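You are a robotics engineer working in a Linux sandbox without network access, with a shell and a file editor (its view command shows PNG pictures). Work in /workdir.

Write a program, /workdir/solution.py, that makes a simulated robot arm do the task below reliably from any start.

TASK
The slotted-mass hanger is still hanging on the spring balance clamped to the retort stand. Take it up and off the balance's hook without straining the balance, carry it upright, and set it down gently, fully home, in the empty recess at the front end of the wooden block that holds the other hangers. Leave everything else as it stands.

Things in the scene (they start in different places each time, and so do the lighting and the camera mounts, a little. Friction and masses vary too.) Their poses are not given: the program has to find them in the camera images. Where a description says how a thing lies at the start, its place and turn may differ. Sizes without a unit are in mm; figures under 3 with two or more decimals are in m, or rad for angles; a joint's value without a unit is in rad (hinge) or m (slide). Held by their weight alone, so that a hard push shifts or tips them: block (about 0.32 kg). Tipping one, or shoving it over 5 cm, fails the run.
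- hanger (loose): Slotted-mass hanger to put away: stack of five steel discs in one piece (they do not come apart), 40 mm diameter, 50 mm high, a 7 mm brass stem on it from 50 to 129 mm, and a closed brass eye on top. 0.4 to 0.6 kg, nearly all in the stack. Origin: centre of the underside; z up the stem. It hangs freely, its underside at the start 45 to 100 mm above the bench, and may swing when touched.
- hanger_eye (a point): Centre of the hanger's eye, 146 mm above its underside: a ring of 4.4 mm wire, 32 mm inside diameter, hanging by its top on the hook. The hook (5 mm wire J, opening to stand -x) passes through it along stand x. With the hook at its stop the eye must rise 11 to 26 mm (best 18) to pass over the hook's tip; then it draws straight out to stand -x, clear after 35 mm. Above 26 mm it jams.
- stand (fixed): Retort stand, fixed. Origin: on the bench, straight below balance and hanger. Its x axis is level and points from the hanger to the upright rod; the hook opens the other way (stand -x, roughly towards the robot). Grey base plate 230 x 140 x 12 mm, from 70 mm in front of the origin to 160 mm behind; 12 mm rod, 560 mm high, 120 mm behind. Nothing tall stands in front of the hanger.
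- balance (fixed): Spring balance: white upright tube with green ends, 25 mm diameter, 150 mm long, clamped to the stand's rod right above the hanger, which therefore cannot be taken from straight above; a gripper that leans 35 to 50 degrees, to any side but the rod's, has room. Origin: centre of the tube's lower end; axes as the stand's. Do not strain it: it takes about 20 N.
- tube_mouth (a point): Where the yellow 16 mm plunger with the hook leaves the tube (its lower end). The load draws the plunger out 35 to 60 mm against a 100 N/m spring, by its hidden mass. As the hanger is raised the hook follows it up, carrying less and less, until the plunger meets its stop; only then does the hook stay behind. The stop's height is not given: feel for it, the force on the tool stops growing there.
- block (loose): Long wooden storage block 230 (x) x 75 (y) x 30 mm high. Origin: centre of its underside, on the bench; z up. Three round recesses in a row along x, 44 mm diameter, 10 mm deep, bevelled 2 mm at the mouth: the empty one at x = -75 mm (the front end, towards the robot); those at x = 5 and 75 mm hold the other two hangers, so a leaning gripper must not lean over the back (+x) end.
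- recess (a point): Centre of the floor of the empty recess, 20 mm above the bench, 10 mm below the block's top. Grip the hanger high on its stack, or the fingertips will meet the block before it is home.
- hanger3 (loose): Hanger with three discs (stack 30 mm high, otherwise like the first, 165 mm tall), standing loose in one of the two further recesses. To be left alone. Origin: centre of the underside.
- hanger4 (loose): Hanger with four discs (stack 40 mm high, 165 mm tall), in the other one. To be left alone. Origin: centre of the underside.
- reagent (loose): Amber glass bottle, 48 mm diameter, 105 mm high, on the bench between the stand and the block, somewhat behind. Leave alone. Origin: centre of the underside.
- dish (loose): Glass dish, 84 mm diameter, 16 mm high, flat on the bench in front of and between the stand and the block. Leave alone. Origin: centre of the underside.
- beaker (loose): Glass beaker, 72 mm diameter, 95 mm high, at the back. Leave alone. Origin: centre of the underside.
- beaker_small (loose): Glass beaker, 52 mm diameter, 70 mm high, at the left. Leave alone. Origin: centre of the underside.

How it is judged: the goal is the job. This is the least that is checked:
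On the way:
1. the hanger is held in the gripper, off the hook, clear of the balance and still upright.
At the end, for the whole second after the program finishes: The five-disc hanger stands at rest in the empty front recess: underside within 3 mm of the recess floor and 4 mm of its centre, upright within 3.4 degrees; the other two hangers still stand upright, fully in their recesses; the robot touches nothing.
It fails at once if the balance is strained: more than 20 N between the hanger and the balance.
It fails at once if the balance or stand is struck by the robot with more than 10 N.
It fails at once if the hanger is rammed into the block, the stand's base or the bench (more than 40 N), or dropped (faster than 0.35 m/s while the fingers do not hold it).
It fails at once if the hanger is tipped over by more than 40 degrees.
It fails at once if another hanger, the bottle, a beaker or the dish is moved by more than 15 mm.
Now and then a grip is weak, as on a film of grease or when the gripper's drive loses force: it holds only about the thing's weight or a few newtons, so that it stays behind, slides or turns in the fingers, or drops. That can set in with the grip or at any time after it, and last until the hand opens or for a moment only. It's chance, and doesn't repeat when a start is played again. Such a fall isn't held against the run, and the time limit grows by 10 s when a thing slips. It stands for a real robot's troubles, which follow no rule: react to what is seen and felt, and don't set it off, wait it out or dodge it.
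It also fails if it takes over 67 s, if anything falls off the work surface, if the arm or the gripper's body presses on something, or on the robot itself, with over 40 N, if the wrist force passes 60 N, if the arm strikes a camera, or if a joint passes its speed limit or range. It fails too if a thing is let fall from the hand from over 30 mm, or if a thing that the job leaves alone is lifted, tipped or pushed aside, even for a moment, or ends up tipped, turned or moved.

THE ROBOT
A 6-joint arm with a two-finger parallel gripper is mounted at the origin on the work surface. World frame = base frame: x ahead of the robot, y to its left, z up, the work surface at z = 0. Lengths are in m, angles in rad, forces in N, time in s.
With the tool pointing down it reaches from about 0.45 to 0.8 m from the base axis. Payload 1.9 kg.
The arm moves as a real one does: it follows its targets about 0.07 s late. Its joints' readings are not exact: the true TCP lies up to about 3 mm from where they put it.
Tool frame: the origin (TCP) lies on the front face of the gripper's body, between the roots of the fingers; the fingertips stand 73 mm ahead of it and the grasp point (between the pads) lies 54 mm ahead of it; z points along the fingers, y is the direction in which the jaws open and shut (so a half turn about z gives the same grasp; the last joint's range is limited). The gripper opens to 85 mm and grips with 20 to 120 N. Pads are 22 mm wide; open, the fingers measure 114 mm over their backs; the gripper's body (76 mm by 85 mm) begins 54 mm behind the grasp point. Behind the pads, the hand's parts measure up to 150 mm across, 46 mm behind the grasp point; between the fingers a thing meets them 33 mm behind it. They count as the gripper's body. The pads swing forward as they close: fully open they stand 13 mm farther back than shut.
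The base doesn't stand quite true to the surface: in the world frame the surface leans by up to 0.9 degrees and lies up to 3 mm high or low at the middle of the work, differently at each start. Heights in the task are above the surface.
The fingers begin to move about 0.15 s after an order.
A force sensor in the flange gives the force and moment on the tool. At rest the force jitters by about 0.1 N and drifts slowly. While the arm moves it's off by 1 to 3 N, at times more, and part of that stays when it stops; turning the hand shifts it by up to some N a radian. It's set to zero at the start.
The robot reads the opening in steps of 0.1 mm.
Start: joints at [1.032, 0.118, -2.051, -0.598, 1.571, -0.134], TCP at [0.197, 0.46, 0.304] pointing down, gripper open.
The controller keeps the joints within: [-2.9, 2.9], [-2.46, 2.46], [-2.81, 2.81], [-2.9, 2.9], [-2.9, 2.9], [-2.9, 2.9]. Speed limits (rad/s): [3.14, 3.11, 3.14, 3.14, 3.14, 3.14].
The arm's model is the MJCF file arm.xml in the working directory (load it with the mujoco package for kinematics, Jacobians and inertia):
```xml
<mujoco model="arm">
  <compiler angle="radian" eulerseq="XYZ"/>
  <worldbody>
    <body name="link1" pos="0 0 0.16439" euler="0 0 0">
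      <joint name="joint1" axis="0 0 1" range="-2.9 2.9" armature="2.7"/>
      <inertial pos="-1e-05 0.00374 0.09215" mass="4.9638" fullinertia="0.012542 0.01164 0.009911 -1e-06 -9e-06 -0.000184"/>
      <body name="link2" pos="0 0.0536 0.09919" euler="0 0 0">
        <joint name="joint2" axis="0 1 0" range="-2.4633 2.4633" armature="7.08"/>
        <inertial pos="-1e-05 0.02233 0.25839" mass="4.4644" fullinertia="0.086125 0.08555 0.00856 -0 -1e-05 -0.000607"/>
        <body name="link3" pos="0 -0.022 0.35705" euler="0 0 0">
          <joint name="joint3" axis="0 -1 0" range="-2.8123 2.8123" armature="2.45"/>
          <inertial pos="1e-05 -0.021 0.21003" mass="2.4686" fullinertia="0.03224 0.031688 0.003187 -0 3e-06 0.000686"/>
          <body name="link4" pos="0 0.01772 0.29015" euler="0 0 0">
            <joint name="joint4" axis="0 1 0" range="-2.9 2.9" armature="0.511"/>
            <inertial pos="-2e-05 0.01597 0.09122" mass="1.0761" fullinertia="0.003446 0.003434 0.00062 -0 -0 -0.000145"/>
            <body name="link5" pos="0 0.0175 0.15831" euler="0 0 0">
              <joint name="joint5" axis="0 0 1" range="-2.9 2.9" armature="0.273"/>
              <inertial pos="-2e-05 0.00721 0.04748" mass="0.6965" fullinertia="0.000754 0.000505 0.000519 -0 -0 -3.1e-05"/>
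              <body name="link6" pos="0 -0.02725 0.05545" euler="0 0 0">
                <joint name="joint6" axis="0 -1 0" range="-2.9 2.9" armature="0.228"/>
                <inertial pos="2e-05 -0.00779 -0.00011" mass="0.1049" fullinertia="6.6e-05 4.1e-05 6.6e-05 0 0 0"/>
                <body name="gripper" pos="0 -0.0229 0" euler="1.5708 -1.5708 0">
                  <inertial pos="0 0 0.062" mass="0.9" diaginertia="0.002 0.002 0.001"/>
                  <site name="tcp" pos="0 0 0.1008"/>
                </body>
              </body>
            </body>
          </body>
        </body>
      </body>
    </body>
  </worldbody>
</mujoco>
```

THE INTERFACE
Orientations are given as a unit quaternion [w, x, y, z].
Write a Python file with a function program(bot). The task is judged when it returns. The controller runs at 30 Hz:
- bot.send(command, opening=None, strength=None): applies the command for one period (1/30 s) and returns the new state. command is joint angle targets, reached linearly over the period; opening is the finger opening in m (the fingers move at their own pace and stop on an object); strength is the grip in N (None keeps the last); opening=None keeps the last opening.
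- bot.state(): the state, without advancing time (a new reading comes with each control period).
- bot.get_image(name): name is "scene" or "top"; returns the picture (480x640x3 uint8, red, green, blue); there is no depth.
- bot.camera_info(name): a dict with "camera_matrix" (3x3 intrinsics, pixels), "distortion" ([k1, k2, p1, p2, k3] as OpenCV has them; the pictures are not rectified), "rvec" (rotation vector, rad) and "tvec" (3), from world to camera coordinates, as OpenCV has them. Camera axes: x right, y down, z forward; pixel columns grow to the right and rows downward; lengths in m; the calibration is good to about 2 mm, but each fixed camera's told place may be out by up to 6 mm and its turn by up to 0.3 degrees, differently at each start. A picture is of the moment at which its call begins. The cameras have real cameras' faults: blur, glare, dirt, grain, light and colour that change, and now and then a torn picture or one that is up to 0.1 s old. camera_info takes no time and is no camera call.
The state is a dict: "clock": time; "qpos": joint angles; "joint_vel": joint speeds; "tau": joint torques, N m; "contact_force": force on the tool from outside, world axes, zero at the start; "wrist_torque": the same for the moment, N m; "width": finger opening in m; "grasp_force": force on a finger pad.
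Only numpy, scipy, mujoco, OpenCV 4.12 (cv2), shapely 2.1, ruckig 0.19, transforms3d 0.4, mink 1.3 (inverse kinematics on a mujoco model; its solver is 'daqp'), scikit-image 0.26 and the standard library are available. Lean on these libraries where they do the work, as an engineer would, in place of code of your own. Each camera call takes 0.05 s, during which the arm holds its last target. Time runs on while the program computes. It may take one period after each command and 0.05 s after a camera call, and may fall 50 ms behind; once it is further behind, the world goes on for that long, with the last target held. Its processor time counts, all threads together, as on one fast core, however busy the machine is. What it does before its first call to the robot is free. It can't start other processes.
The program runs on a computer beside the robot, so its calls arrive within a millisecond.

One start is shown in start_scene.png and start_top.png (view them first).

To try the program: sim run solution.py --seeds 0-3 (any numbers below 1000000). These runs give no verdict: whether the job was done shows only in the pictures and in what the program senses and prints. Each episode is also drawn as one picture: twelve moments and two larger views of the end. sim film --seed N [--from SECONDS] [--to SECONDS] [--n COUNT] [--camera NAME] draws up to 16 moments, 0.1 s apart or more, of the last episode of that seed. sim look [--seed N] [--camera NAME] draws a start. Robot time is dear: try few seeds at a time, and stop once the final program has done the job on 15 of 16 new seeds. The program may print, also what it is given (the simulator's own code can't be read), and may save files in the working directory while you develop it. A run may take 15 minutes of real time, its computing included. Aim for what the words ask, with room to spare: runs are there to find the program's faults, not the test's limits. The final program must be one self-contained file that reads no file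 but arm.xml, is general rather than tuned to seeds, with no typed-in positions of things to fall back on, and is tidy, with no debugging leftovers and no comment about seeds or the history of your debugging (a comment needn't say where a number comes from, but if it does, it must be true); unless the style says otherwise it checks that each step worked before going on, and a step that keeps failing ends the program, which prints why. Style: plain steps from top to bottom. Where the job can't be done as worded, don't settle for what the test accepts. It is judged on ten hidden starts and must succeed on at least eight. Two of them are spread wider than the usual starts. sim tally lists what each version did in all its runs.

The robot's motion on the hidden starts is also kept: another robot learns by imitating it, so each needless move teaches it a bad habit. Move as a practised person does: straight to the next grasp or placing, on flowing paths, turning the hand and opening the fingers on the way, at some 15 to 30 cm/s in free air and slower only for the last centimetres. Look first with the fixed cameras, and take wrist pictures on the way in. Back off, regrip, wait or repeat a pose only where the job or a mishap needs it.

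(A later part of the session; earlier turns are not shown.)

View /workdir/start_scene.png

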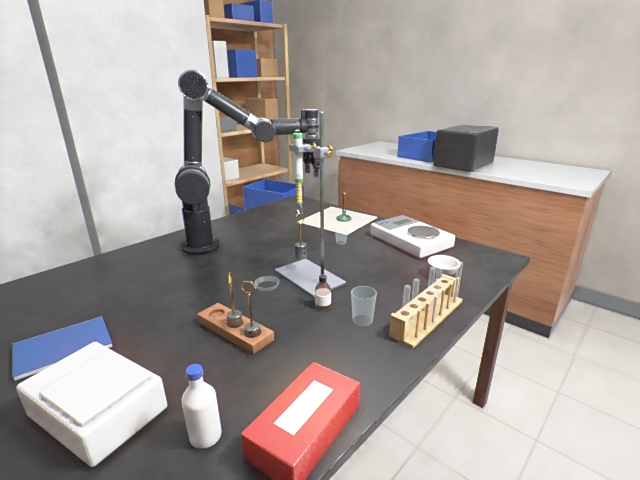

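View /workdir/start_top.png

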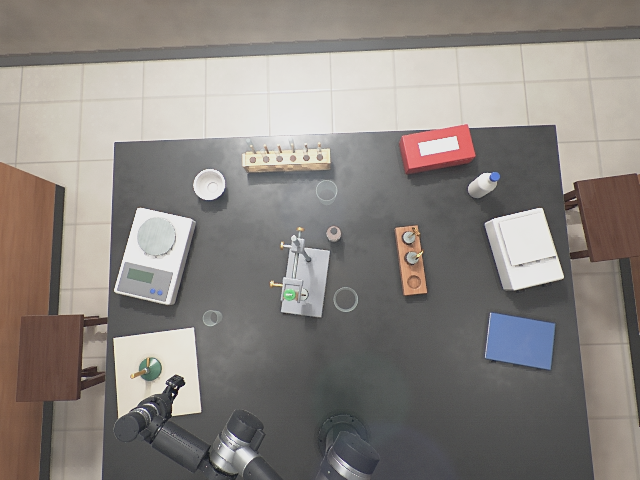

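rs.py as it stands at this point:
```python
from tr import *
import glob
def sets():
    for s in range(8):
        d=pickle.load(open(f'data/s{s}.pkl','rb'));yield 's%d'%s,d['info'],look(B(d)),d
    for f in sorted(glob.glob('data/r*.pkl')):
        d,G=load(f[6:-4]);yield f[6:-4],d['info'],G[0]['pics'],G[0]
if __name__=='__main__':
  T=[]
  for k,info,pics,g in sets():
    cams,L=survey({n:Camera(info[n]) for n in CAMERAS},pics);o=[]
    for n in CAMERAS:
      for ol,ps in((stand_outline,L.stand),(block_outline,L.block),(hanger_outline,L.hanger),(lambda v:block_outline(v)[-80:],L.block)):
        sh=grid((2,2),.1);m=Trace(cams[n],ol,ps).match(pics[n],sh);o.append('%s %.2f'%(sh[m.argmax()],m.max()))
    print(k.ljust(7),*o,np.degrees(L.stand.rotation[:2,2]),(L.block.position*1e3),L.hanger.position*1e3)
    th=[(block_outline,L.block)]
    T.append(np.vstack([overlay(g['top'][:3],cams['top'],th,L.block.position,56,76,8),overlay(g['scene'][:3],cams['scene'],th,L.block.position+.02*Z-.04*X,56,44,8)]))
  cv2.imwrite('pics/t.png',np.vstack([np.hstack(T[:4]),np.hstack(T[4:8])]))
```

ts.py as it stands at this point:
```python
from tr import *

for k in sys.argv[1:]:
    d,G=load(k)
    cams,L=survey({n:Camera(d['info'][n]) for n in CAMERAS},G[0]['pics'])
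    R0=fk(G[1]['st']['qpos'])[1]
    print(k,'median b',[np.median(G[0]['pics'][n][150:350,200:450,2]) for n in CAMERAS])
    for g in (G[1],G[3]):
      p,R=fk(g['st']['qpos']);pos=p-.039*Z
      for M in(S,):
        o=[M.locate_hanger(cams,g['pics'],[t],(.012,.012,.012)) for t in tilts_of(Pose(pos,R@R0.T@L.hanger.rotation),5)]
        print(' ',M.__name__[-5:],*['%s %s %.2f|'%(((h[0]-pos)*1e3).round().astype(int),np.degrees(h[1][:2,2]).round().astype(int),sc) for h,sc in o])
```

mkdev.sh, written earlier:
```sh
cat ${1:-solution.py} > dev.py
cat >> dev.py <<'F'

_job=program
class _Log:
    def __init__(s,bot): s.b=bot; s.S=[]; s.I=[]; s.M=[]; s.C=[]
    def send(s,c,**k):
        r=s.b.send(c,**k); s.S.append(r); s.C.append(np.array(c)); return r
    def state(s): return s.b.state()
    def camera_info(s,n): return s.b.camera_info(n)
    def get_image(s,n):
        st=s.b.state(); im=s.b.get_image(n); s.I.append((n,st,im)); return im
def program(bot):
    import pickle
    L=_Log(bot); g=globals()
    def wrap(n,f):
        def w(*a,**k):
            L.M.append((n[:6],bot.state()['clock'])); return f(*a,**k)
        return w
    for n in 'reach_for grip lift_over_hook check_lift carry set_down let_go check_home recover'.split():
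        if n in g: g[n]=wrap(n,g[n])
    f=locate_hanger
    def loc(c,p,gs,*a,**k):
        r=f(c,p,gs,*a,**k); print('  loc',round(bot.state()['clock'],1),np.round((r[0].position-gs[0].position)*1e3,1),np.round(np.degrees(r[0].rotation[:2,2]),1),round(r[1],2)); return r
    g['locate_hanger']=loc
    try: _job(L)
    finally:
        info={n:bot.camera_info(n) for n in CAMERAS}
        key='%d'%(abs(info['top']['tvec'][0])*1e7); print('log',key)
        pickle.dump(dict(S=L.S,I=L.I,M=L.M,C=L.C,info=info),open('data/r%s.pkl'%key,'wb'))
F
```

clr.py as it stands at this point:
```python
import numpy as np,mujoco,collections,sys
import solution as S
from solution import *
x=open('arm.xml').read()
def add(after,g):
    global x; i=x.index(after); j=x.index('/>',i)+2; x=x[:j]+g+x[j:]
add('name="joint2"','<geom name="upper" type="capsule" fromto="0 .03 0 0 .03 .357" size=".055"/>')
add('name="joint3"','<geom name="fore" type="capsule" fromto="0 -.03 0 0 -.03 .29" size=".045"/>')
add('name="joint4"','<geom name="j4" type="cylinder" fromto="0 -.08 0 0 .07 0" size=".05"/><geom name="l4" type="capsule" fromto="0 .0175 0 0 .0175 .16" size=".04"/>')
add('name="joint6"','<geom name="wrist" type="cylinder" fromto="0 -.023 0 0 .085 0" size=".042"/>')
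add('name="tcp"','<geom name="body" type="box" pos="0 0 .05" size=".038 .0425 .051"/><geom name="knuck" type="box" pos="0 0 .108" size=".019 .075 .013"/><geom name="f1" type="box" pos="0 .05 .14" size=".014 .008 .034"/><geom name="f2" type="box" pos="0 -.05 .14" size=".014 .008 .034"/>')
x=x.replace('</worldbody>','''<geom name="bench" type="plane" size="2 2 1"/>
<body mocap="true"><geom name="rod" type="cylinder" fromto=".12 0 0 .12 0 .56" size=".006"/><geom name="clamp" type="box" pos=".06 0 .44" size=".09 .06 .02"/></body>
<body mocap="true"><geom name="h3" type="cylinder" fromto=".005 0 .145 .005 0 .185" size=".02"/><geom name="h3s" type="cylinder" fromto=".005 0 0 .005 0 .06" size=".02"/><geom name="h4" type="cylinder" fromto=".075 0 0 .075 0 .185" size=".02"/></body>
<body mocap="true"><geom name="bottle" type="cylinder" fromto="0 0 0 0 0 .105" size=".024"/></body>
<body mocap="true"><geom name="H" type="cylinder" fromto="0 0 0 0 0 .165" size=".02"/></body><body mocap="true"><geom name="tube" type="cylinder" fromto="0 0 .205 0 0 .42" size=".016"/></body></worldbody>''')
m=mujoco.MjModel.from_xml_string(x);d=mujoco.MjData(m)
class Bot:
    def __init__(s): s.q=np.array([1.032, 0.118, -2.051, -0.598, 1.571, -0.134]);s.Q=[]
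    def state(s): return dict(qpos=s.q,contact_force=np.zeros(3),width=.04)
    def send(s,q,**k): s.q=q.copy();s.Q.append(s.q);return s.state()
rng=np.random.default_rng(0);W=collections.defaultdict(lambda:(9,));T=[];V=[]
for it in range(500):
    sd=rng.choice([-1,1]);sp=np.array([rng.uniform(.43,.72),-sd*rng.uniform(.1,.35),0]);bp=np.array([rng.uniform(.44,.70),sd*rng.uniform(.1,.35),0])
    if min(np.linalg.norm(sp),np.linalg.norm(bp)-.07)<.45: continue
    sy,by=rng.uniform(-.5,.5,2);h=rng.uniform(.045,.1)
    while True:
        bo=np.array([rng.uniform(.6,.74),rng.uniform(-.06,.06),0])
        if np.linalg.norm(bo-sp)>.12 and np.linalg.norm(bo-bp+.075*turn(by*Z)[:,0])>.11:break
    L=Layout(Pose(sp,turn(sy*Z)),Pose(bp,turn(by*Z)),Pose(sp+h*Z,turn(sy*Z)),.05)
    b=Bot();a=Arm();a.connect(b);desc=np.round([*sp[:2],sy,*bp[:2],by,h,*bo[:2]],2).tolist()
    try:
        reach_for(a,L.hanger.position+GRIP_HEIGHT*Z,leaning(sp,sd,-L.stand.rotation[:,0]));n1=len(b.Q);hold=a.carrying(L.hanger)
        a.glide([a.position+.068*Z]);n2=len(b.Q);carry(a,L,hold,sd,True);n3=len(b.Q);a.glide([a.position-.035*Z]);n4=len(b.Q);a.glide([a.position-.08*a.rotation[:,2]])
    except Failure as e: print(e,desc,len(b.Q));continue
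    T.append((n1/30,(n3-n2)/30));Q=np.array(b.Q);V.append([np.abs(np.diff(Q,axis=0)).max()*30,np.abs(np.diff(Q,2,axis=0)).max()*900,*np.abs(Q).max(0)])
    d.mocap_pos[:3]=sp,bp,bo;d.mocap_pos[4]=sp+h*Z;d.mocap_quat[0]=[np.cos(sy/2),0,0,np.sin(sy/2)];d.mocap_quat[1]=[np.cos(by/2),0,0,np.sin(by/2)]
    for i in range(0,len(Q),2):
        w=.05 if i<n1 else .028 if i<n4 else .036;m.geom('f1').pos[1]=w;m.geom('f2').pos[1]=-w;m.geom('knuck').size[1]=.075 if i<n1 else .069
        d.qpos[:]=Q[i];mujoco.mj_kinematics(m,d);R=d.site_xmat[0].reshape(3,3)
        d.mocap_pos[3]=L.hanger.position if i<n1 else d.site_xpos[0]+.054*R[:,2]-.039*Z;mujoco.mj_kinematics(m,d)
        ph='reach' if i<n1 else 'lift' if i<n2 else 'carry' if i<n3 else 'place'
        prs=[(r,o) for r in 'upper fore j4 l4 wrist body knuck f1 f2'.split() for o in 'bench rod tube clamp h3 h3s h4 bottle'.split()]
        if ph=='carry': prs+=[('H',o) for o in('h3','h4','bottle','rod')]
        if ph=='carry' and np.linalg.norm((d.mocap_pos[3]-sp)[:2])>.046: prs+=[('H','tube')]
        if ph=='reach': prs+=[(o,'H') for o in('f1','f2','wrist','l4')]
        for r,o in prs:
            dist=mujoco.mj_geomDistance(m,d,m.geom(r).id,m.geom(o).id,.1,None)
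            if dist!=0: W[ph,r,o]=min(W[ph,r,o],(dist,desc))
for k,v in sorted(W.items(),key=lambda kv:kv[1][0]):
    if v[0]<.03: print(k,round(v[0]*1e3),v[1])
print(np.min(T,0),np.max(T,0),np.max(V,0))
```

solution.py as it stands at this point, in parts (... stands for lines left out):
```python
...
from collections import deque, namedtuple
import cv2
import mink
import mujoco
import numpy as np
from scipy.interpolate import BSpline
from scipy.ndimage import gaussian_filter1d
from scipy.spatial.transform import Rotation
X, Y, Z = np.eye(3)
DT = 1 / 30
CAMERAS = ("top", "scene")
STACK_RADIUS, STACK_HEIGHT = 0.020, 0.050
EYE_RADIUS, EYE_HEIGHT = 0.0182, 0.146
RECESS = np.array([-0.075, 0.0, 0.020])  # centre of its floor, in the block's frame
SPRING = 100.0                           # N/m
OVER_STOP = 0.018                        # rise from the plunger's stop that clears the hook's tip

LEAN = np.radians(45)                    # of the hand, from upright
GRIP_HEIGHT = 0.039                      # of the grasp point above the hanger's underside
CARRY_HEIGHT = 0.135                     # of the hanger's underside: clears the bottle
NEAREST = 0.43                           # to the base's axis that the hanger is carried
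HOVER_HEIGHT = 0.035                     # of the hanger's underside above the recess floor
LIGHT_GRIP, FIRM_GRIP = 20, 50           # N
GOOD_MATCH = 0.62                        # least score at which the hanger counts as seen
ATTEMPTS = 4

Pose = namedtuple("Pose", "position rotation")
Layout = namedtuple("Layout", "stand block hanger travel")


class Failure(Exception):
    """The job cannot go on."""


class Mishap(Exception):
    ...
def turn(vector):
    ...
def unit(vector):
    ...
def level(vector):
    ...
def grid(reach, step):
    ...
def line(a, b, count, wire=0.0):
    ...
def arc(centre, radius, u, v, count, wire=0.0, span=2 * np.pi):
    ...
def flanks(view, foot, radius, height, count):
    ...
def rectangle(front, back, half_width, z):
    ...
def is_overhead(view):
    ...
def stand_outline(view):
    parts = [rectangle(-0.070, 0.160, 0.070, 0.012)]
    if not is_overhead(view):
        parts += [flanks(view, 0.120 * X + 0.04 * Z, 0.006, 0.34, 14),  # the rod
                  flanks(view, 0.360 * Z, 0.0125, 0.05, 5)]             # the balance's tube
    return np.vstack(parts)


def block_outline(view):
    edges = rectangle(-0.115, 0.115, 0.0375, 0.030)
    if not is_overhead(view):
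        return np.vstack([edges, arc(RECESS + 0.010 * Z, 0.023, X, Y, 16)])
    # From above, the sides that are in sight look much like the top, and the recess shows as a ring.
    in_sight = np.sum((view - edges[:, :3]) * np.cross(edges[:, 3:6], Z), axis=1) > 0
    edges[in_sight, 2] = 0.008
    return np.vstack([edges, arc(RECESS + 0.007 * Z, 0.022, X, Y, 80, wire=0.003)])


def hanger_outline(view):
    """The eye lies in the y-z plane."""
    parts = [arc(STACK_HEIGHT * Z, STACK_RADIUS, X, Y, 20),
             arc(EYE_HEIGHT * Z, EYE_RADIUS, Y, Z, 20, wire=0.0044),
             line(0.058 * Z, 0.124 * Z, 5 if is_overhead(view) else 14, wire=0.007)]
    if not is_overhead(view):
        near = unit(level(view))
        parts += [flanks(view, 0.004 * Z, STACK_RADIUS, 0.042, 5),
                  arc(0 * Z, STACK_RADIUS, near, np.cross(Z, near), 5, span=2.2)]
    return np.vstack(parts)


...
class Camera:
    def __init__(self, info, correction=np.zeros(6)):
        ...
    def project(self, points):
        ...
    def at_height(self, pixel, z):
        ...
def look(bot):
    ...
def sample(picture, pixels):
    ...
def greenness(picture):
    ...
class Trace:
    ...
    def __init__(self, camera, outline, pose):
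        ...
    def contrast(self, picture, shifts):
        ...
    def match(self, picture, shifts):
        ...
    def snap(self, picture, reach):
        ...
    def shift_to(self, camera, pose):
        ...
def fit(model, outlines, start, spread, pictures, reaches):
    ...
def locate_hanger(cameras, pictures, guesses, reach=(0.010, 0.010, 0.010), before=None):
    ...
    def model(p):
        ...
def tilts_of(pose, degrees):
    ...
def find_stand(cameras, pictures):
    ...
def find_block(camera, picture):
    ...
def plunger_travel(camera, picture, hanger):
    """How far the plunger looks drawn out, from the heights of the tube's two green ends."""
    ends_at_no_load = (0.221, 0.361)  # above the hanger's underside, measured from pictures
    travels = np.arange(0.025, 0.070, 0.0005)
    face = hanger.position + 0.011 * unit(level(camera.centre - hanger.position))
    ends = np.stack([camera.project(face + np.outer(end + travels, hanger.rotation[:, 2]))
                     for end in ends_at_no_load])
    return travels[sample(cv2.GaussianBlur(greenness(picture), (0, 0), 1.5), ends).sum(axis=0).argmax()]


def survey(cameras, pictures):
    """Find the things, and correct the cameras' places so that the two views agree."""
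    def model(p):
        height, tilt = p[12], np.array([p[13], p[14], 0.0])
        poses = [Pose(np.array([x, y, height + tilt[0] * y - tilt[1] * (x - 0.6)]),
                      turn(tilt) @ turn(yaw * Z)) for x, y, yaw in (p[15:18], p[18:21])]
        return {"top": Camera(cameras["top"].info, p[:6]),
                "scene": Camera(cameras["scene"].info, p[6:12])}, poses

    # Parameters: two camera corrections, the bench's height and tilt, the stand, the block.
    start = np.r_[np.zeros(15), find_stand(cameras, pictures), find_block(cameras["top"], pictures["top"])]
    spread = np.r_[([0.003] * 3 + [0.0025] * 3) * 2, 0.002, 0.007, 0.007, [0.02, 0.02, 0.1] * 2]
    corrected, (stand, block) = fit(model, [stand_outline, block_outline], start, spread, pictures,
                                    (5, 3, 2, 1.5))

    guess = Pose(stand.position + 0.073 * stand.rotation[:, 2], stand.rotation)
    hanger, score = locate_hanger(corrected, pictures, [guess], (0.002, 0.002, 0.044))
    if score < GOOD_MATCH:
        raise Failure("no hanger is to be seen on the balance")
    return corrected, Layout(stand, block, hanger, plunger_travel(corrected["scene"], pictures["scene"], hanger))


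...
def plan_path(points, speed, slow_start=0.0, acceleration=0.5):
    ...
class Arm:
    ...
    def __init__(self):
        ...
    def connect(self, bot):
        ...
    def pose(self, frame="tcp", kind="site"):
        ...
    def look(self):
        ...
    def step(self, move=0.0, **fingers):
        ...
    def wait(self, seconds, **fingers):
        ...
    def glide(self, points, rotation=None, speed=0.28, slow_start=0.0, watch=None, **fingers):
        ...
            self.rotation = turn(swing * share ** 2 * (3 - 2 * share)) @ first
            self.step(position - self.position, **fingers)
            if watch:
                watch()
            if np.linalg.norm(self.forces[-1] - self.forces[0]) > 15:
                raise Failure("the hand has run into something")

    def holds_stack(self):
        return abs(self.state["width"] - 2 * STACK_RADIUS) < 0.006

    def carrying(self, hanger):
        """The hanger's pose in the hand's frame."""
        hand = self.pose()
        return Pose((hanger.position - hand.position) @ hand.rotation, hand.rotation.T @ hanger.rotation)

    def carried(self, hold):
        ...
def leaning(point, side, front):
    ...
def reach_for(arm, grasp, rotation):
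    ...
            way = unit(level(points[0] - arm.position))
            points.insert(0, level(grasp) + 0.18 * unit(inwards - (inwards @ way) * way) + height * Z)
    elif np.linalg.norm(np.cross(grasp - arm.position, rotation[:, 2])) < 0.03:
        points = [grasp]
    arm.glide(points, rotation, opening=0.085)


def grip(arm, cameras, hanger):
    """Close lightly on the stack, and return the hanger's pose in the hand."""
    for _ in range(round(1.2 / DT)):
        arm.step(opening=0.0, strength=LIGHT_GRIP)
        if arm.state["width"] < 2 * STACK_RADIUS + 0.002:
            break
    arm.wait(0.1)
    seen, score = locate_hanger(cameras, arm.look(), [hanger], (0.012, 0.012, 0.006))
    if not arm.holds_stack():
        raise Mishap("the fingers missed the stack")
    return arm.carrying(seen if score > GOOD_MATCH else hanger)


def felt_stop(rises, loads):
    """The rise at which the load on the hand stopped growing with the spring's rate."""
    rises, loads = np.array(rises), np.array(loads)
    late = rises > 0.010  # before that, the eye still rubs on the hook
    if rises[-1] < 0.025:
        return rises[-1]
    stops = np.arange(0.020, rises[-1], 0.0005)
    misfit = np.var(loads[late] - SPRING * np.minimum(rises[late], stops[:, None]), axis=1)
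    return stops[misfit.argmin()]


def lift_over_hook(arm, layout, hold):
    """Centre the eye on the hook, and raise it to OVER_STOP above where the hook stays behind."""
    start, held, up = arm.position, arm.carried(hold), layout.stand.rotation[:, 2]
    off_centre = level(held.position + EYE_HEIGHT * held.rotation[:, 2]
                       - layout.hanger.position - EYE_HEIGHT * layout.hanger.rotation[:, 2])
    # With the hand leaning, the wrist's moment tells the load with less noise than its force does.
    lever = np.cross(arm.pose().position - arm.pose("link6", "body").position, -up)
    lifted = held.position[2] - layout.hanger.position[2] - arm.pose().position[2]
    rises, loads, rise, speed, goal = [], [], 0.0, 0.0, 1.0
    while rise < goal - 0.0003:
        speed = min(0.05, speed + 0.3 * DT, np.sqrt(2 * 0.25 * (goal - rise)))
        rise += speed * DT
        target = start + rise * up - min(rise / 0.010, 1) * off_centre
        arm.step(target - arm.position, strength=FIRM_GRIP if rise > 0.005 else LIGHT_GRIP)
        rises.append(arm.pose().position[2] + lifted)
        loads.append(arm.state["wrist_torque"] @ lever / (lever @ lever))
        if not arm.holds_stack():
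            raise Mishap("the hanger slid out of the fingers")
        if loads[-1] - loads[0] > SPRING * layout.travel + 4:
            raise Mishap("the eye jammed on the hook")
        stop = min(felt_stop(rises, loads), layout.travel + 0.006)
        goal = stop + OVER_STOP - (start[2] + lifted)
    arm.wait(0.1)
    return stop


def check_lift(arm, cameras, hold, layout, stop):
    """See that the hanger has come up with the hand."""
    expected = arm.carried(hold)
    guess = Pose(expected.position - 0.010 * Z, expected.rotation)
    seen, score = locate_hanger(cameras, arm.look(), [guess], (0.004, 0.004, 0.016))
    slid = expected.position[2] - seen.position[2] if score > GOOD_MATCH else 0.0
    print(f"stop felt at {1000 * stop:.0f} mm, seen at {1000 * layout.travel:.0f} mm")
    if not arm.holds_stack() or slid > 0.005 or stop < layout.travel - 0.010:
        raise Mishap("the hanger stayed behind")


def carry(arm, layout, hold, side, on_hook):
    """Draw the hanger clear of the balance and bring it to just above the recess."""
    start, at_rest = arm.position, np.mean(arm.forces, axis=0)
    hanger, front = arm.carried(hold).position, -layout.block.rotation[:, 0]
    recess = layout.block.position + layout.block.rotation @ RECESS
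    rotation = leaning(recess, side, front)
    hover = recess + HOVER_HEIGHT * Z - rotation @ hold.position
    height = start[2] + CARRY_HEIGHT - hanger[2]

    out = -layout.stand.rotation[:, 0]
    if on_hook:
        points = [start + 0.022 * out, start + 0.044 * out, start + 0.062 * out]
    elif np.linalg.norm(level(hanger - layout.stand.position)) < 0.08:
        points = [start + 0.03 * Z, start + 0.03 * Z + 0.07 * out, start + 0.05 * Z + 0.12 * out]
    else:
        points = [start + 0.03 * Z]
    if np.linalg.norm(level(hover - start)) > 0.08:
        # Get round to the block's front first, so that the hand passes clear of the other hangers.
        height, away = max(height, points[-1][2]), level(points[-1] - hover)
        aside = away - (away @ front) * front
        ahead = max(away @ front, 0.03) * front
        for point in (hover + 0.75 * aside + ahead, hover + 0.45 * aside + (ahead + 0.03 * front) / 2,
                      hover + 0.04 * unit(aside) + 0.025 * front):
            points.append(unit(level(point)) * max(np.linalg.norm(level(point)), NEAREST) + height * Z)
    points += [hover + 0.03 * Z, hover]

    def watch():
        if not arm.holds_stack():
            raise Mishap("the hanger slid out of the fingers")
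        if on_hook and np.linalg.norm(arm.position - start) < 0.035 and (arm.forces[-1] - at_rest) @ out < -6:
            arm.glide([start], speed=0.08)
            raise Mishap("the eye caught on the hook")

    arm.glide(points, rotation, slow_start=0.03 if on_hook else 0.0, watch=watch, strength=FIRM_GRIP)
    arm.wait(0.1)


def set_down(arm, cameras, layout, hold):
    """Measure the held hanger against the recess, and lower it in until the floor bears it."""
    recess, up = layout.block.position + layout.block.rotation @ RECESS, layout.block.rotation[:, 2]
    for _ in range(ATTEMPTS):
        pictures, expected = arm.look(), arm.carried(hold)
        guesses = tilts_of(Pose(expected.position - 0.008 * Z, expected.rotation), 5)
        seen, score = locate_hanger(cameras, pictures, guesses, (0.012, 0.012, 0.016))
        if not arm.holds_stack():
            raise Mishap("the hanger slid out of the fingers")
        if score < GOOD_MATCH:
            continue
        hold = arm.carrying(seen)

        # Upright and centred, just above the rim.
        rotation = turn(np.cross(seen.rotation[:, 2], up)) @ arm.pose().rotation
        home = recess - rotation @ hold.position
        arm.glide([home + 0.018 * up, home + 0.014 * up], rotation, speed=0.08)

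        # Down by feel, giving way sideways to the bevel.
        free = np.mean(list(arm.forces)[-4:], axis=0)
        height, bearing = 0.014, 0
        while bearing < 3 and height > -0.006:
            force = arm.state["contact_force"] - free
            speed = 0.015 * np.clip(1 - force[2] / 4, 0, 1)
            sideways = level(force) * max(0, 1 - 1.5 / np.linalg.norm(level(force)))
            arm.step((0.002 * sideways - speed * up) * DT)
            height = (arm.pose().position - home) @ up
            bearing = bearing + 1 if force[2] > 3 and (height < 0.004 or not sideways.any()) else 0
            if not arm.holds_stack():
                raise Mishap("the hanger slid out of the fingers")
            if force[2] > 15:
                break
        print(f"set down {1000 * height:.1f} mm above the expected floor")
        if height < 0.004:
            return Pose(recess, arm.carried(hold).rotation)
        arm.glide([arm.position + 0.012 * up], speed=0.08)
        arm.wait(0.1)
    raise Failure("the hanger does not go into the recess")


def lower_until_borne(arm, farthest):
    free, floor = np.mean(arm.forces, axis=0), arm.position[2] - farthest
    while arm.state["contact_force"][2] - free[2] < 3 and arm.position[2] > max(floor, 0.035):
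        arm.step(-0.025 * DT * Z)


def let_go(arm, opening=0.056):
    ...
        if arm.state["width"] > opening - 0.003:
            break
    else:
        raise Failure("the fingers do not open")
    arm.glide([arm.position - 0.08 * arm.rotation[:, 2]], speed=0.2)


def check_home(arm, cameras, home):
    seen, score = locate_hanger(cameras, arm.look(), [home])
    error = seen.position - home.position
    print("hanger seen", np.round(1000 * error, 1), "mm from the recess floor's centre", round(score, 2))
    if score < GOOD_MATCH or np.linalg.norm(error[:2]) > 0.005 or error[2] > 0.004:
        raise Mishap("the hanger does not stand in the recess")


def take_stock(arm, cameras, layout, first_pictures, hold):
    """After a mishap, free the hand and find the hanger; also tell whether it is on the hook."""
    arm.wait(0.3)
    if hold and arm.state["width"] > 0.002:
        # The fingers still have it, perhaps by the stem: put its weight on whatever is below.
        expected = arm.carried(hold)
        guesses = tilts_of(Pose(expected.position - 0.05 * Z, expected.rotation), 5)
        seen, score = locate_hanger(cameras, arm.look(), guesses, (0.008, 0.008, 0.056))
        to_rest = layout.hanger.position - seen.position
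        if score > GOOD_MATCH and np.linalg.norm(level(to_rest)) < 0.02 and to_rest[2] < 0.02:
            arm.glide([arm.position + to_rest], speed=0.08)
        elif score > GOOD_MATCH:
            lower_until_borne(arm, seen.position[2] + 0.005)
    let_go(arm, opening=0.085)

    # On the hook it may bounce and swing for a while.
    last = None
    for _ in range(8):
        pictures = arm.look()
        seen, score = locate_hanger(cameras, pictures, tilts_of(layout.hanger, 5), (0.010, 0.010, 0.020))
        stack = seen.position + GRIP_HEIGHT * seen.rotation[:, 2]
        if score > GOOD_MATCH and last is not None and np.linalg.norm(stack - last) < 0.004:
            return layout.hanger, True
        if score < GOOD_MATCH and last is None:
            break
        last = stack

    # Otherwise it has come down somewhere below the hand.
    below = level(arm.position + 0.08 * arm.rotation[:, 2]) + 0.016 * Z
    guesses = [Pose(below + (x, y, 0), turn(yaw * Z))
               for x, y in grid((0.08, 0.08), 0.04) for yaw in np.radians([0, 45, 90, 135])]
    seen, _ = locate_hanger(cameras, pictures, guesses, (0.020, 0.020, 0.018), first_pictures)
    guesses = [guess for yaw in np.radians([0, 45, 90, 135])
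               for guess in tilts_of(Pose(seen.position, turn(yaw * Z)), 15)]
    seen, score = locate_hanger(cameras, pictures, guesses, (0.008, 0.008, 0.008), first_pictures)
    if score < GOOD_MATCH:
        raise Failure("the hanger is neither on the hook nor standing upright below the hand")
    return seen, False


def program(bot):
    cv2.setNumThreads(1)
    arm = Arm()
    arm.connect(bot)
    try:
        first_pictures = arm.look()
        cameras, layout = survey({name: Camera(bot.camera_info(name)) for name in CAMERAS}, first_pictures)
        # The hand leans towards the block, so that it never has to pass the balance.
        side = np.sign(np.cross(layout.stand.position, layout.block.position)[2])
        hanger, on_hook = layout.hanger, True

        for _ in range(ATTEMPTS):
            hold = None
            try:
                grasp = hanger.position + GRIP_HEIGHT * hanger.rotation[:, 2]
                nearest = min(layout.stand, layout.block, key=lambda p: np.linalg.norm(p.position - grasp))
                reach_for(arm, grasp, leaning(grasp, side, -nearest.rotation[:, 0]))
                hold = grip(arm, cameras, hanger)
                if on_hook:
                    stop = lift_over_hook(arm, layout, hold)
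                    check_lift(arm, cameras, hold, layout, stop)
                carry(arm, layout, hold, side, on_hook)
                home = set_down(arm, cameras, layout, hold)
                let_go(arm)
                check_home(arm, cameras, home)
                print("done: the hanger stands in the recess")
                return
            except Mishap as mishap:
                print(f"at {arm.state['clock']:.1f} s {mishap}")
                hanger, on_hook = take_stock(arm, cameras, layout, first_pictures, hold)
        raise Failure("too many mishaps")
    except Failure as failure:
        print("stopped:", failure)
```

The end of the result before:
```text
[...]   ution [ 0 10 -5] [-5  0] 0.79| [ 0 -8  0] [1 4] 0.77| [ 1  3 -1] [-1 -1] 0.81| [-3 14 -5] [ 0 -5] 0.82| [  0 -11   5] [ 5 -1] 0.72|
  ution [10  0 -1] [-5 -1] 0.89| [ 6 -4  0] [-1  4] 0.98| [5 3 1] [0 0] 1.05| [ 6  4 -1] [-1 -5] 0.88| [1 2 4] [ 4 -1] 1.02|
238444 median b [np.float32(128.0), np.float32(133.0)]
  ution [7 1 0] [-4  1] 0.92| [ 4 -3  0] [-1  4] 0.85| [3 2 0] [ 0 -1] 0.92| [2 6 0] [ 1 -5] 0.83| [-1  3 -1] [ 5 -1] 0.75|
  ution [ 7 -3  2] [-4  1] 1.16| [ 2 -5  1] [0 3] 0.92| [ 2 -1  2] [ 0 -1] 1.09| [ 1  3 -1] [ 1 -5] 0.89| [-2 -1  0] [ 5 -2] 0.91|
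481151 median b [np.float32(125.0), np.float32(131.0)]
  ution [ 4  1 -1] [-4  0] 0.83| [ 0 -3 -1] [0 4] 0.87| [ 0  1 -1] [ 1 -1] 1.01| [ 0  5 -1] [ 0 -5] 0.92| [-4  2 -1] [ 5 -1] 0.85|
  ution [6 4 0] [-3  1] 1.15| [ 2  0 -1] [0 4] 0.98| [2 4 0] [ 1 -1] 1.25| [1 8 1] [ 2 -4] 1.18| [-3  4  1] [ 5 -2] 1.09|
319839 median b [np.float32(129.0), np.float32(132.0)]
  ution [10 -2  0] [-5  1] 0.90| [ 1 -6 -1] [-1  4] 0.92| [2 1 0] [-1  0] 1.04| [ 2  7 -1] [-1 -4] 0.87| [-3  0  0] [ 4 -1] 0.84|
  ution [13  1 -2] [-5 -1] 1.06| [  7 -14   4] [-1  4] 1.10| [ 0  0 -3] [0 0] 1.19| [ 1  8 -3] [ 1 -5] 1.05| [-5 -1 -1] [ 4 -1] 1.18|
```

```bash
cd /workdir; cat > rg.py <<'E'
from rs import *
for k,info,pics,g in sets():
    cams,L=survey({n:Camera(info[n]) for n in CAMERAS},pics)
    c=L.block.position+L.block.rotation@RECESS+.007*Z
    a=np.linspace(0,2*np.pi,48,endpoint=False);r=np.arange(.012,.030,.0002)
    P=c+r[None,:,None]*np.c_[np.cos(a),np.sin(a),0*a][:,None]
    I=cv2.remap(pics['top'][...,0],cams['top'].project(P).reshape(48,-1,2).astype(np.float32),None,cv2.INTER_CUBIC)
    rr=r[gaussian_filter1d(I,4,axis=1).argmin(1)]*1e3
    print(k,np.linalg.lstsq(np.c_[a*0+1,np.cos(a),np.sin(a)],rr)[0],rr.std().round(1),I.mean(0)[::8].round())
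E
python rg.py
```

```text
s0 [20.1 -0.5  0.1] 0.8 [150. 149. 145. 135. 121. 113. 120. 142. 162. 169. 168. 166.]
s1 [19.7 -0.3  0.3] 0.6 [149. 146. 141. 130. 118. 113. 123. 144. 161. 168. 168. 166.]
s2 [19.5 -1.2 -0.6] 1.2 [106. 106. 101.  91.  83.  81.  91. 109. 125. 131. 129. 126.]
s3 [19.9 -0.1  0.7] 0.8 [140. 138. 134. 123. 109. 101. 111. 135. 157. 164. 164. 161.]
s4 [20.1 -0.4  0.3] 0.7 [158. 157. 151. 139. 126. 118. 126. 150. 171. 177. 175. 173.]
s5 [20.5 -0.6  1.4] 1.2 [182. 182. 180. 170. 158. 148. 146. 161. 185. 200. 203. 202.]
s6 [20.2 -1.5  0.6] 1.2 [145. 144. 141. 132. 121. 114. 120. 139. 158. 166. 166. 164.]
s7 [19.9  1.6 -0.1] 1.5 [132. 131. 126. 118. 105.  95. 102. 125. 147. 154. 154. 153.]
238444 [20.1 -0.5  0. ] 0.7 [150. 149. 146. 135. 121. 113. 120. 141. 162. 170. 168. 166.]
319839 [19.9 -0.   0.6] 0.7 [140. 138. 133. 123. 108. 100. 110. 135. 157. 164. 163. 161.]
481151 [19.7 -0.4  0.2] 0.6 [149. 146. 141. 130. 119. 114. 124. 144. 161. 168. 168. 166.]
70147 [19.5 -0.8 -1. ] 1.1 [105. 106. 102.  93.  84.  82.  93. 113. 129. 133. 130. 127.]
```

```bash
cd /workdir; python - <<'E'
s=open('solution.py').read()
a=s.index("def block_outline");b=s.index("def hanger_outline")
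s=s[:a]+'''def block_outline(view):
    edges = rectangle(-0.115, 0.115, 0.0375, 0.030)
    if is_overhead(view):
        # The sides that are in sight look much like the top, so the edge shows near their foot.
        in_sight = np.sum((view - edges[:, :3]) * np.cross(edges[:, 3:6], Z), axis=1) > 0
        edges[in_sight, 2] = 0.008
    return np.vstack([edges, arc(RECESS + 0.009 * Z, 0.0225, X, Y, 60 if is_overhead(view) else 16)])


'''+s[b:]
open('solution.py','w').write(s)
E
sed -i 's/\[-80:\]/[-60:]/' rs.py; python rs.py;python ts.py 70147 238444 481151 319839
```

```text
s0      [0. 0.] 0.77 [0. 0.] 0.73 [ 0.3 -0.1] 0.55 [0.  0.1] 0.67 [0.  0.1] 0.72 [-0.4 -0.2] 0.68 [0.  0.4] 0.55 [ 0.  -0.4] 0.66 [ 0.2 -0.4] [ 574.6 -108.2    0.7] [494.1 298.1  58. ]
s1      [-0.1  0.1] 0.78 [0. 0.] 0.72 [-0.1  0. ] 0.53 [0. 0.] 0.67 [0.1 0.1] 0.73 [-0.3 -0.3] 0.68 [-0.1 -0.4] 0.68 [-0.3 -0.3] 0.65 [ 0.8 -0.3] [570.9 238.2  -0.2] [ 637.2 -172.4   68.9]
s2      [0.  0.1] 0.80 [0. 0.] 0.70 [0.1 0.3] 0.43 [0.  0.1] 0.66 [-0.2  0.1] 0.69 [ 0.1 -0.2] 0.72 [-0.1 -0.4] 0.48 [ 0.1 -0.2] 0.71 [-0.2 -0.6] [ 550.2 -294.1   -2.3] [496.9 124.9  55.8]
s3      [-0.1 -0.2] 0.78 [0. 0.] 0.73 [0.3 0.2] 0.45 [0.1 0.1] 0.69 [-0.1  0.1] 0.65 [ 0.  -0.2] 0.69 [0.1 0.1] 0.56 [ 0.1 -0.2] 0.67 [-0.6 -0.2] [461.5 259.7  -1.7] [ 660.4 -273.2   67.7]
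s4      [0.1 0. ] 0.76 [-0.1  0. ] 0.73 [-0.3  0. ] 0.51 [-0.2  0. ] 0.68 [0.  0.1] 0.70 [-0.2 -0.3] 0.73 [0.  0.1] 0.49 [ 0.1 -0.3] 0.73 [0.6 0.2] [ 623.5 -175.6    1.7] [670.7 130.7  77.3]
s5      [0.  0.1] 0.74 [-0.2  0.1] 0.68 [ 0.9 -0.1] 0.51 [0.  0.2] 0.65 [-0.2 -0.1] 0.68 [-0.5 -0.4] 0.73 [ 0.2 -0.3] 0.48 [-0.5 -0.5] 0.70 [ 0.3 -0.8] [541.7 329.4   3.1] [ 455.5 -147.5   65.5]
s6      [0. 0.] 0.78 [0. 0.] 0.73 [0.2 0.2] 0.60 [-0.2  0.1] 0.68 [-0.1  0. ] 0.67 [-0.1 -0.3] 0.71 [-0.1 -0.1] 0.59 [ 0.5 -0.3] 0.69 [0.5 0. ] [ 530.4 -182.8    1.9] [520.2 288.6  91.9]
s7      [-0.1  0.2] 0.75 [0. 0.] 0.72 [0.4 0. ] 0.54 [0.2 0. ] 0.69 [-0.1  0. ] 0.62 [ 0.2 -0.1] 0.62 [0.1 0. ] 0.50 [ 0.2 -0.1] 0.60 [-0.2 -0.7] [555.6 303.4   3.5] [ 602.3 -202.2   63.2]
238444  [0. 0.] 0.77 [0.1 0.1] 0.73 [ 0.4 -0.1] 0.55 [0.  0.1] 0.67 [0. 0.] 0.71 [-0.3 -0.2] 0.68 [0.  0.4] 0.55 [ 0.1 -0.4] 0.66 [ 0.2 -0.4] [ 574.8 -108.5    0.9] [494.3 297.8  58.1]
319839  [-0.1 -0.2] 0.78 [0. 0.] 0.73 [0.1 0.1] 0.46 [0. 0.] 0.70 [-0.1  0. ] 0.64 [0.4 0.2] 0.70 [0.1 0. ] 0.56 [ 0.1 -0.2] 0.67 [-0.6 -0.2] [461.6 259.7  -1.6] [ 660.4 -273.    67.7]
481151  [-0.1  0.1] 0.78 [0. 0.] 0.72 [-0.2  0. ] 0.53 [0. 0.] 0.67 [0.  0.1] 0.73 [-0.4 -0.3] 0.68 [-0.1 -0.4] 0.68 [-0.3 -0.3] 0.65 [ 0.8 -0.3] [570.9 238.2  -0.2] [ 637.2 -172.5   68.9]
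70147   [-0.1  0.1] 0.80 [0.1 0.1] 0.71 [ 0.  -0.1] 0.40 [0.1 0.1] 0.67 [-0.2  0. ] 0.69 [ 0.  -0.2] 0.72 [-0.1 -0.3] 0.48 [ 0.1 -0.2] 0.71 [-0.2 -0.6] [ 550.3 -294.1   -2.3] [497.2 124.6  56. ]
70147 median b [np.float32(129.0), np.float32(133.0)]
  ution [ 0 10 -5] [-5  0] 0.79| [ 0 -4 -1] [-1  4] 0.73| [ 1  2 -1] [-1 -1] 0.81| [-3 14 -5] [ 0 -5] 0.82| [  0 -11   6] [ 5 -1] 0.73|
  ution [10  1  1] [-5 -1] 0.92| [ 5 -4  0] [-1  4] 1.03| [5 2 1] [0 0] 1.05| [ 6  4 -1] [ 0 -5] 0.89| [1 2 5] [ 4 -1] 1.02|
238444 median b [np.float32(128.0), np.float32(133.0)]
  ution [8 1 1] [-4  0] 0.89| [ 4 -4  0] [-1  4] 0.84| [3 1 1] [ 0 -1] 0.93| [4 5 1] [ 1 -5] 0.85| [ 0  3 -1] [ 5 -1] 0.79|
  ution [ 8 -3  2] [-4  1] 1.16| [ 2 -6  2] [1 3] 0.98| [ 3 -1  3] [ 0 -1] 1.08| [2 2 0] [ 2 -5] 0.91| [-2 -1  0] [ 5 -1] 0.92|
481151 median b [np.float32(125.0), np.float32(131.0)]
  ution [ 3  0 -1] [-4 -1] 0.81| [ 0 -3 -1] [1 4] 0.89| [ 0  1 -1] [ 1 -1] 1.01| [ 0  5 -1] [ 1 -5] 0.90| [-4  2 -1] [ 5 -1] 0.86|
  ution [5 3 1] [-2  1] 1.16| [ 2 -1  1] [0 4] 0.99| [2 3 1] [ 1 -1] 1.24| [1 7 2] [ 2 -4] 1.17| [-4  1 15] [ 5 -1] 1.04|
319839 median b [np.float32(129.0), np.float32(132.0)]
  ution [ 8 -1  0] [-5  1] 0.95| [ 1 -6 -1] [-1  4] 0.91| [1 1 0] [-1  0] 1.04| [2 7 0] [-1 -4] 0.87| [-3  0  0] [ 4 -1] 0.84|
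  ution [13  1 -1] [-5  0] 1.04| [  7 -14   4] [-1  4] 1.11| [ 0  0 -2] [0 0] 1.18| [ 2  9 -3] [ 0 -5] 1.04| [-5 -1 -1] [ 4 -1] 1.20|
```

```bash
cd /workdir; python - <<'E'
s=open('solution.py').read()
s=s.replace("arc(STACK_HEIGHT * Z, STACK_RADIUS, X, Y, 20),","arc(STACK_HEIGHT * Z, STACK_RADIUS, X, Y, 36 if is_overhead(view) else 16),")
s=s.replace("(0.221, 0.361)","(0.2235, 0.3635)")
a=s.index("def grip(");b=s.index("def felt_stop")
s=s[:a]+'''def grip(arm, cameras, hanger):
    """Close lightly on the stack, slowly at the end; return the hanger's pose in the hand."""
    for opening in np.arange(0.070, 0.032, -0.07 * DT):
        arm.step(opening=opening, strength=LIGHT_GRIP)
    arm.wait(0.2, opening=0.0)
    seen, score = locate_hanger(cameras, arm.look(), [hanger], (0.012, 0.012, 0.006))
    if not arm.holds_stack():
        raise Mishap("the fingers missed the stack")
    return arm.carrying(seen if score > GOOD_MATCH else hanger)


'''+s[b:]
a=s.index("def set_down(");b=s.index("def lower_until_borne")
s=s[:a]+'''def line_up(arm, cameras, layout, hold):
    """Measure the held hanger, and bring it upright and centred to just above the recess's rim.

    Returns where the grasp point will be when the hanger is home.
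    """
    pictures, expected, hand = arm.look(), arm.carried(hold), arm.pose()
    # It may have slid down between the pads, or turned about them.
    upright = turn(np.cross(expected.rotation[:, 2], Z)) @ expected.rotation
    offset = expected.position + GRIP_HEIGHT * (expected.rotation[:, 2] - Z) - 0.008 * Z - hand.position
    tilts = [turn(angle * hand.rotation[:, 1]) for angle in np.radians([-14, -7, 0, 7, 14])]
    guesses = [Pose(hand.position + tilt @ offset, tilt @ upright) for tilt in tilts]
    seen, score = locate_hanger(cameras, pictures, guesses, (0.012, 0.012, 0.016))
    arm.check_hold()
    if score < GOOD_MATCH:
        print("the held hanger is not to be seen: the recess has to be found by feel")
        seen = expected

    up = layout.block.rotation[:, 2]
    rotation = turn(np.cross(seen.rotation[:, 2], up)) @ hand.rotation
    home = layout.recess - rotation @ arm.carrying(seen).position
    arm.glide([home + 0.018 * up, home + 0.014 * up], rotation, speed=0.08)
    return home


def set_down(arm, layout, home):
    """Lower the hanger until the floor bears it, giving way sideways to the bevel.

    Should it land on the rim, it is slid lightly along a widening spiral until it sinks in.
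    """
    up, free = layout.block.rotation[:, 2], np.mean(list(arm.forces)[-4:], axis=0)
    borne, angle = 0, 0.0
    for _ in range(round(10 / DT)):
        force = arm.state["contact_force"] - free
        height = (arm.pose().position - home) @ up
        borne = borne + 1 if force[2] > 2.5 else 0
        if borne >= 3 and height < 0.0055:
            print(f"set down {1000 * height:.1f} mm above where the floor was seen")
            return
        if height < -0.007:
            raise Mishap("the hanger has slid up in the fingers")

        sink = np.clip(1 - force[2] / 4, -0.15, 1) * (0.016 if height > 0.004 else 0.010)
        give = 0.002 * level(force) * max(0, 1 - 2 / np.linalg.norm(level(force)))
        slide = np.zeros(3)
        if borne >= 6:
            before, angle = angle, angle + 0.015 * DT / (SPIRAL * np.hypot(1, angle))
            slide = SPIRAL * (angle * turn(angle * Z) - before * turn(before * Z)) @ X
        arm.step((give - sink * up) * DT + slide)
        arm.check_hold()
    raise Mishap("the hanger does not go into the recess")


'''+s[b:]
a=s.index("def check_home(");b=s.index("def take_stock")
s=s[:a]+'''def is_home(layout, hanger):
    error = hanger.position - layout.recess
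    return np.linalg.norm(level(error)) < 0.006 and error[2] < 0.0035


def check_home(arm, cameras, layout, rotation):
    seen, score = locate_hanger(cameras, arm.look(), [Pose(layout.recess, rotation)])
    print("hanger seen", np.round(1000 * (seen.position - layout.recess), 1), "mm from home")
    if score < GOOD_MATCH or not is_home(layout, seen):
        raise Mishap("the hanger does not stand in the recess")


'''+s[b:]
s=s.replace('''        if not arm.holds_stack():
            raise Mishap("the hanger slid out of the fingers")
''','''        arm.check_hold()
''')
s=s.replace('''    def holds_stack(self):
        return abs(self.state["width"] - 2 * STACK_RADIUS) < 0.006
''','''    def check_hold(self):
        if abs(self.state["width"] - 2 * STACK_RADIUS) > 0.006:
            raise Mishap("the stack is not between the fingers")
''').replace('''    if not arm.holds_stack():
        raise Mishap("the fingers missed the stack")
''','''    arm.check_hold()
''').replace("if not arm.holds_stack() or slid","if slid")
s=s.replace('"stand block hanger travel"','"stand block recess hanger travel"')
s=s.replace('''    return corrected, Layout(stand, block, hanger, plunger_travel(corrected["scene"], pictures["scene"], hanger))''','''    travel = plunger_travel(corrected["scene"], pictures["scene"], hanger)
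    return corrected, Layout(stand, block, block.position + block.rotation @ RECESS, hanger, travel)''')
s=s.replace('''    recess = layout.block.position + layout.block.rotation @ RECESS
    rotation = leaning(recess, side, front)
    hover = recess +''','''    rotation = leaning(layout.recess, side, front)
    hover = layout.recess +''')
s=s.replace('''                home = set_down(arm, cameras, layout, hold)
                let_go(arm)
                check_home(arm, cameras, home)
                print("done: the hanger stands in the recess")
                return
''','''                home = line_up(arm, cameras, layout, hold)
                set_down(arm, layout, home)
                let_go(arm)
                check_home(arm, cameras, layout, arm.carried(hold).rotation)
                break
''').replace('''first_pictures, hold)
        raise Failure("too many mishaps")
''','''first_pictures, hold)
                if is_home(layout, hanger):
                    break
        else:
            raise Failure("too many mishaps")
        print("done: the hanger stands in the recess")
''')
s=s.replace("LIGHT_GRIP, FIRM_GRIP =","SPIRAL = 0.0006                          # widening per radian of the search on the rim\nLIGHT_GRIP, FIRM_GRIP =")
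open('solution.py','w').write(s)
E
sed -i 's/L=Layout(Pose(sp,turn(sy\*Z)),Pose(bp,turn(by\*Z)),/&bp+turn(by*Z)@RECESS,/' clr.py; sed -i 's/carry set_down/carry line_up set_down/' mkdev.sh; sh mkdev.sh; sim run dev.py --seeds 2,4,5,6,7,8
```

```text
seed 2: ran (15.32 s, 0.35 s of it while the program computed)
  peaks (forces smoothed over 0.04 s; joint_speed as a share of its limit): {'wrist_N': 6.95, 'joint_speed': 0.6}
  printed:
      loc 0.7 [  0.6   0.1 -18.5] [-0.4 -0.7] 0.89
      loc 5.0 [ 0.6 -0.7 -1.3] [-0.4 -0.6] 0.87
      loc 7.0 [ 4.5 -1.6 12.1] [-1.  -0.6] 0.81
    stop felt at 52 mm, seen at 53 mm
      loc 10.3 [3.4 0.5 9.9] [0.4 0.1] 0.99
    set down 2.5 mm above where the floor was seen
      loc 14.0 [-0.1 -0.2 -0.1] [-0.8 -0.6] 1.04
    hanger seen [-0.1 -0.2 -0.1] mm from home
    done: the hanger stands in the recess
    log 70147
seed 4: ran (14.77 s, 0.34 s of it while the program computed)
  peaks (forces smoothed over 0.04 s; joint_speed as a share of its limit): {'wrist_N': 5.12, 'joint_speed': 0.28}
  printed:
      loc 0.6 [ 0.8 -0.1  4.1] [0.7 0.2] 0.99
      loc 5.4 [-0.3  0.4 -0.6] [0.8 0.1] 0.94
      loc 7.1 [-0.7  0.6 12. ] [0.5 0.2] 1.04
    stop felt at 40 mm, seen at 42 mm
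      loc 10.1 [-0.   0.4  9.8] [0.  0.1] 1.0
    set down 1.9 mm above where the floor was seen
      loc 13.5 [-1.6  0.2  0.3] [0.8 0.2] 1.1
    hanger seen [-1.6  0.2  0.3] mm from home
    done: the hanger stands in the recess
    log 336516
seed 5: ran (15.11 s, 0.34 s of it while the program computed)
  peaks (forces smoothed over 0.04 s; joint_speed as a share of its limit): {'wrist_N': 5.37, 'joint_speed': 0.63}
  printed:
      loc 0.6 [-1.  -0.1 -4.4] [-0.3 -0.4] 0.95
      loc 5.0 [ 1.5 -2.3  2.5] [ 0.  -0.1] 0.88
      loc 6.7 [-0.6  1.2 10.1] [-0.1 -0.2] 0.84
    stop felt at 45 mm, seen at 43 mm
      loc 10.3 [-1.  -0.2  5.8] [0.5 0.4] 1.15
    set down 0.2 mm above where the floor was seen
      loc 13.8 [-1.   1.5 -0.5] [ 0.2 -0.8] 1.28
    hanger seen [-1.   1.5 -0.5] mm from home
    done: the hanger stands in the recess
    log 301509
seed 6: ran (14.72 s, 0.35 s of it while the program computed)
  peaks (forces smoothed over 0.04 s; joint_speed as a share of its limit): {'wrist_N': 4.83, 'joint_speed': 0.39}
  printed:
      loc 0.7 [ 0.7  0.5 17.4] [ 0.4 -0. ] 1.17
      loc 4.7 [0.9 0.2 2.8] [ 0.  -0.3] 1.08
      loc 6.3 [-0.3  0.4  9.6] [-0.1 -0.6] 1.16
    stop felt at 41 mm, seen at 40 mm
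      loc 9.8 [ 2.4 -1.3  6.1] [ 0.4 -0.2] 1.07
    set down 0.0 mm above where the floor was seen
      loc 13.4 [ 0.2 -0.5 -0. ] [0.2 0.1] 1.13
    hanger seen [ 0.2 -0.5 -0. ] mm from home
    done: the hanger stands in the recess
    log 84268
seed 7: ran (15.57 s, 0.3 s of it while the program computed)
  peaks (forces smoothed over 0.04 s; joint_speed as a share of its limit): {'wrist_N': 6.01, 'joint_speed': 0.4}
  printed:
      loc 0.6 [-0.4 -0.3 -7.1] [-0.4 -0.5] 1.03
      loc 5.4 [ 0.6  0.3 -0.7] [-0.8 -0.2] 0.92
      loc 7.2 [ 0.7  0.  10. ] [-1.1 -0.3] 1.01
    stop felt at 46 mm, seen at 47 mm
      loc 10.7 [-1.2  1.4 -0.5] [-0.  -0.3] 1.02
    set down -1.7 mm above where the floor was seen
      loc 14.3 [-1.3  0.9 -0.8] [-0.2 -0.8] 1.06
    hanger seen [-1.3  0.9 -0.8] mm from home
    done: the hanger stands in the recess
    log 268917
seed 8: ran (17.24 s, 0.31 s of it while the program computed)
  peaks (forces smoothed over 0.04 s; joint_speed as a share of its limit): {'wrist_N': 9.37, 'joint_speed': 0.37}
  printed:
      loc 0.6 [  0.3  -0.1 -18. ] [0.4 0.5] 1.03
      loc 4.9 [ 4.9 -0.6  0.7] [-0.1 -0.1] 0.96
      loc 6.9 [0.6 0.9 8.8] [-0.6 -0.1] 0.95
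    stop felt at 57 mm, seen at 58 mm
      loc 10.3 [1.2 2.4 9.9] [-0.5  0.6] 1.03
    set down 1.8 mm above where the floor was seen
      loc 15.9 [-1.4  1.7  0. ] [ 0.2 -0.5] 1.18
    hanger seen [-1.4  1.7  0. ] mm from home
    done: the hanger stands in the recess
    log 71542
seed 2 drawn, picture: /workdir/pics/film_20_2.png
seed 4 drawn, picture: /workdir/pics/film_20_4.png
seed 5 drawn, picture: /workdir/pics/film_20_5.png
seed 6 drawn, picture: /workdir/pics/film_20_6.png
seed 7 drawn, picture: /workdir/pics/film_20_7.png
seed 8 drawn, picture: /workdir/pics/film_20_8.png
6 run
```

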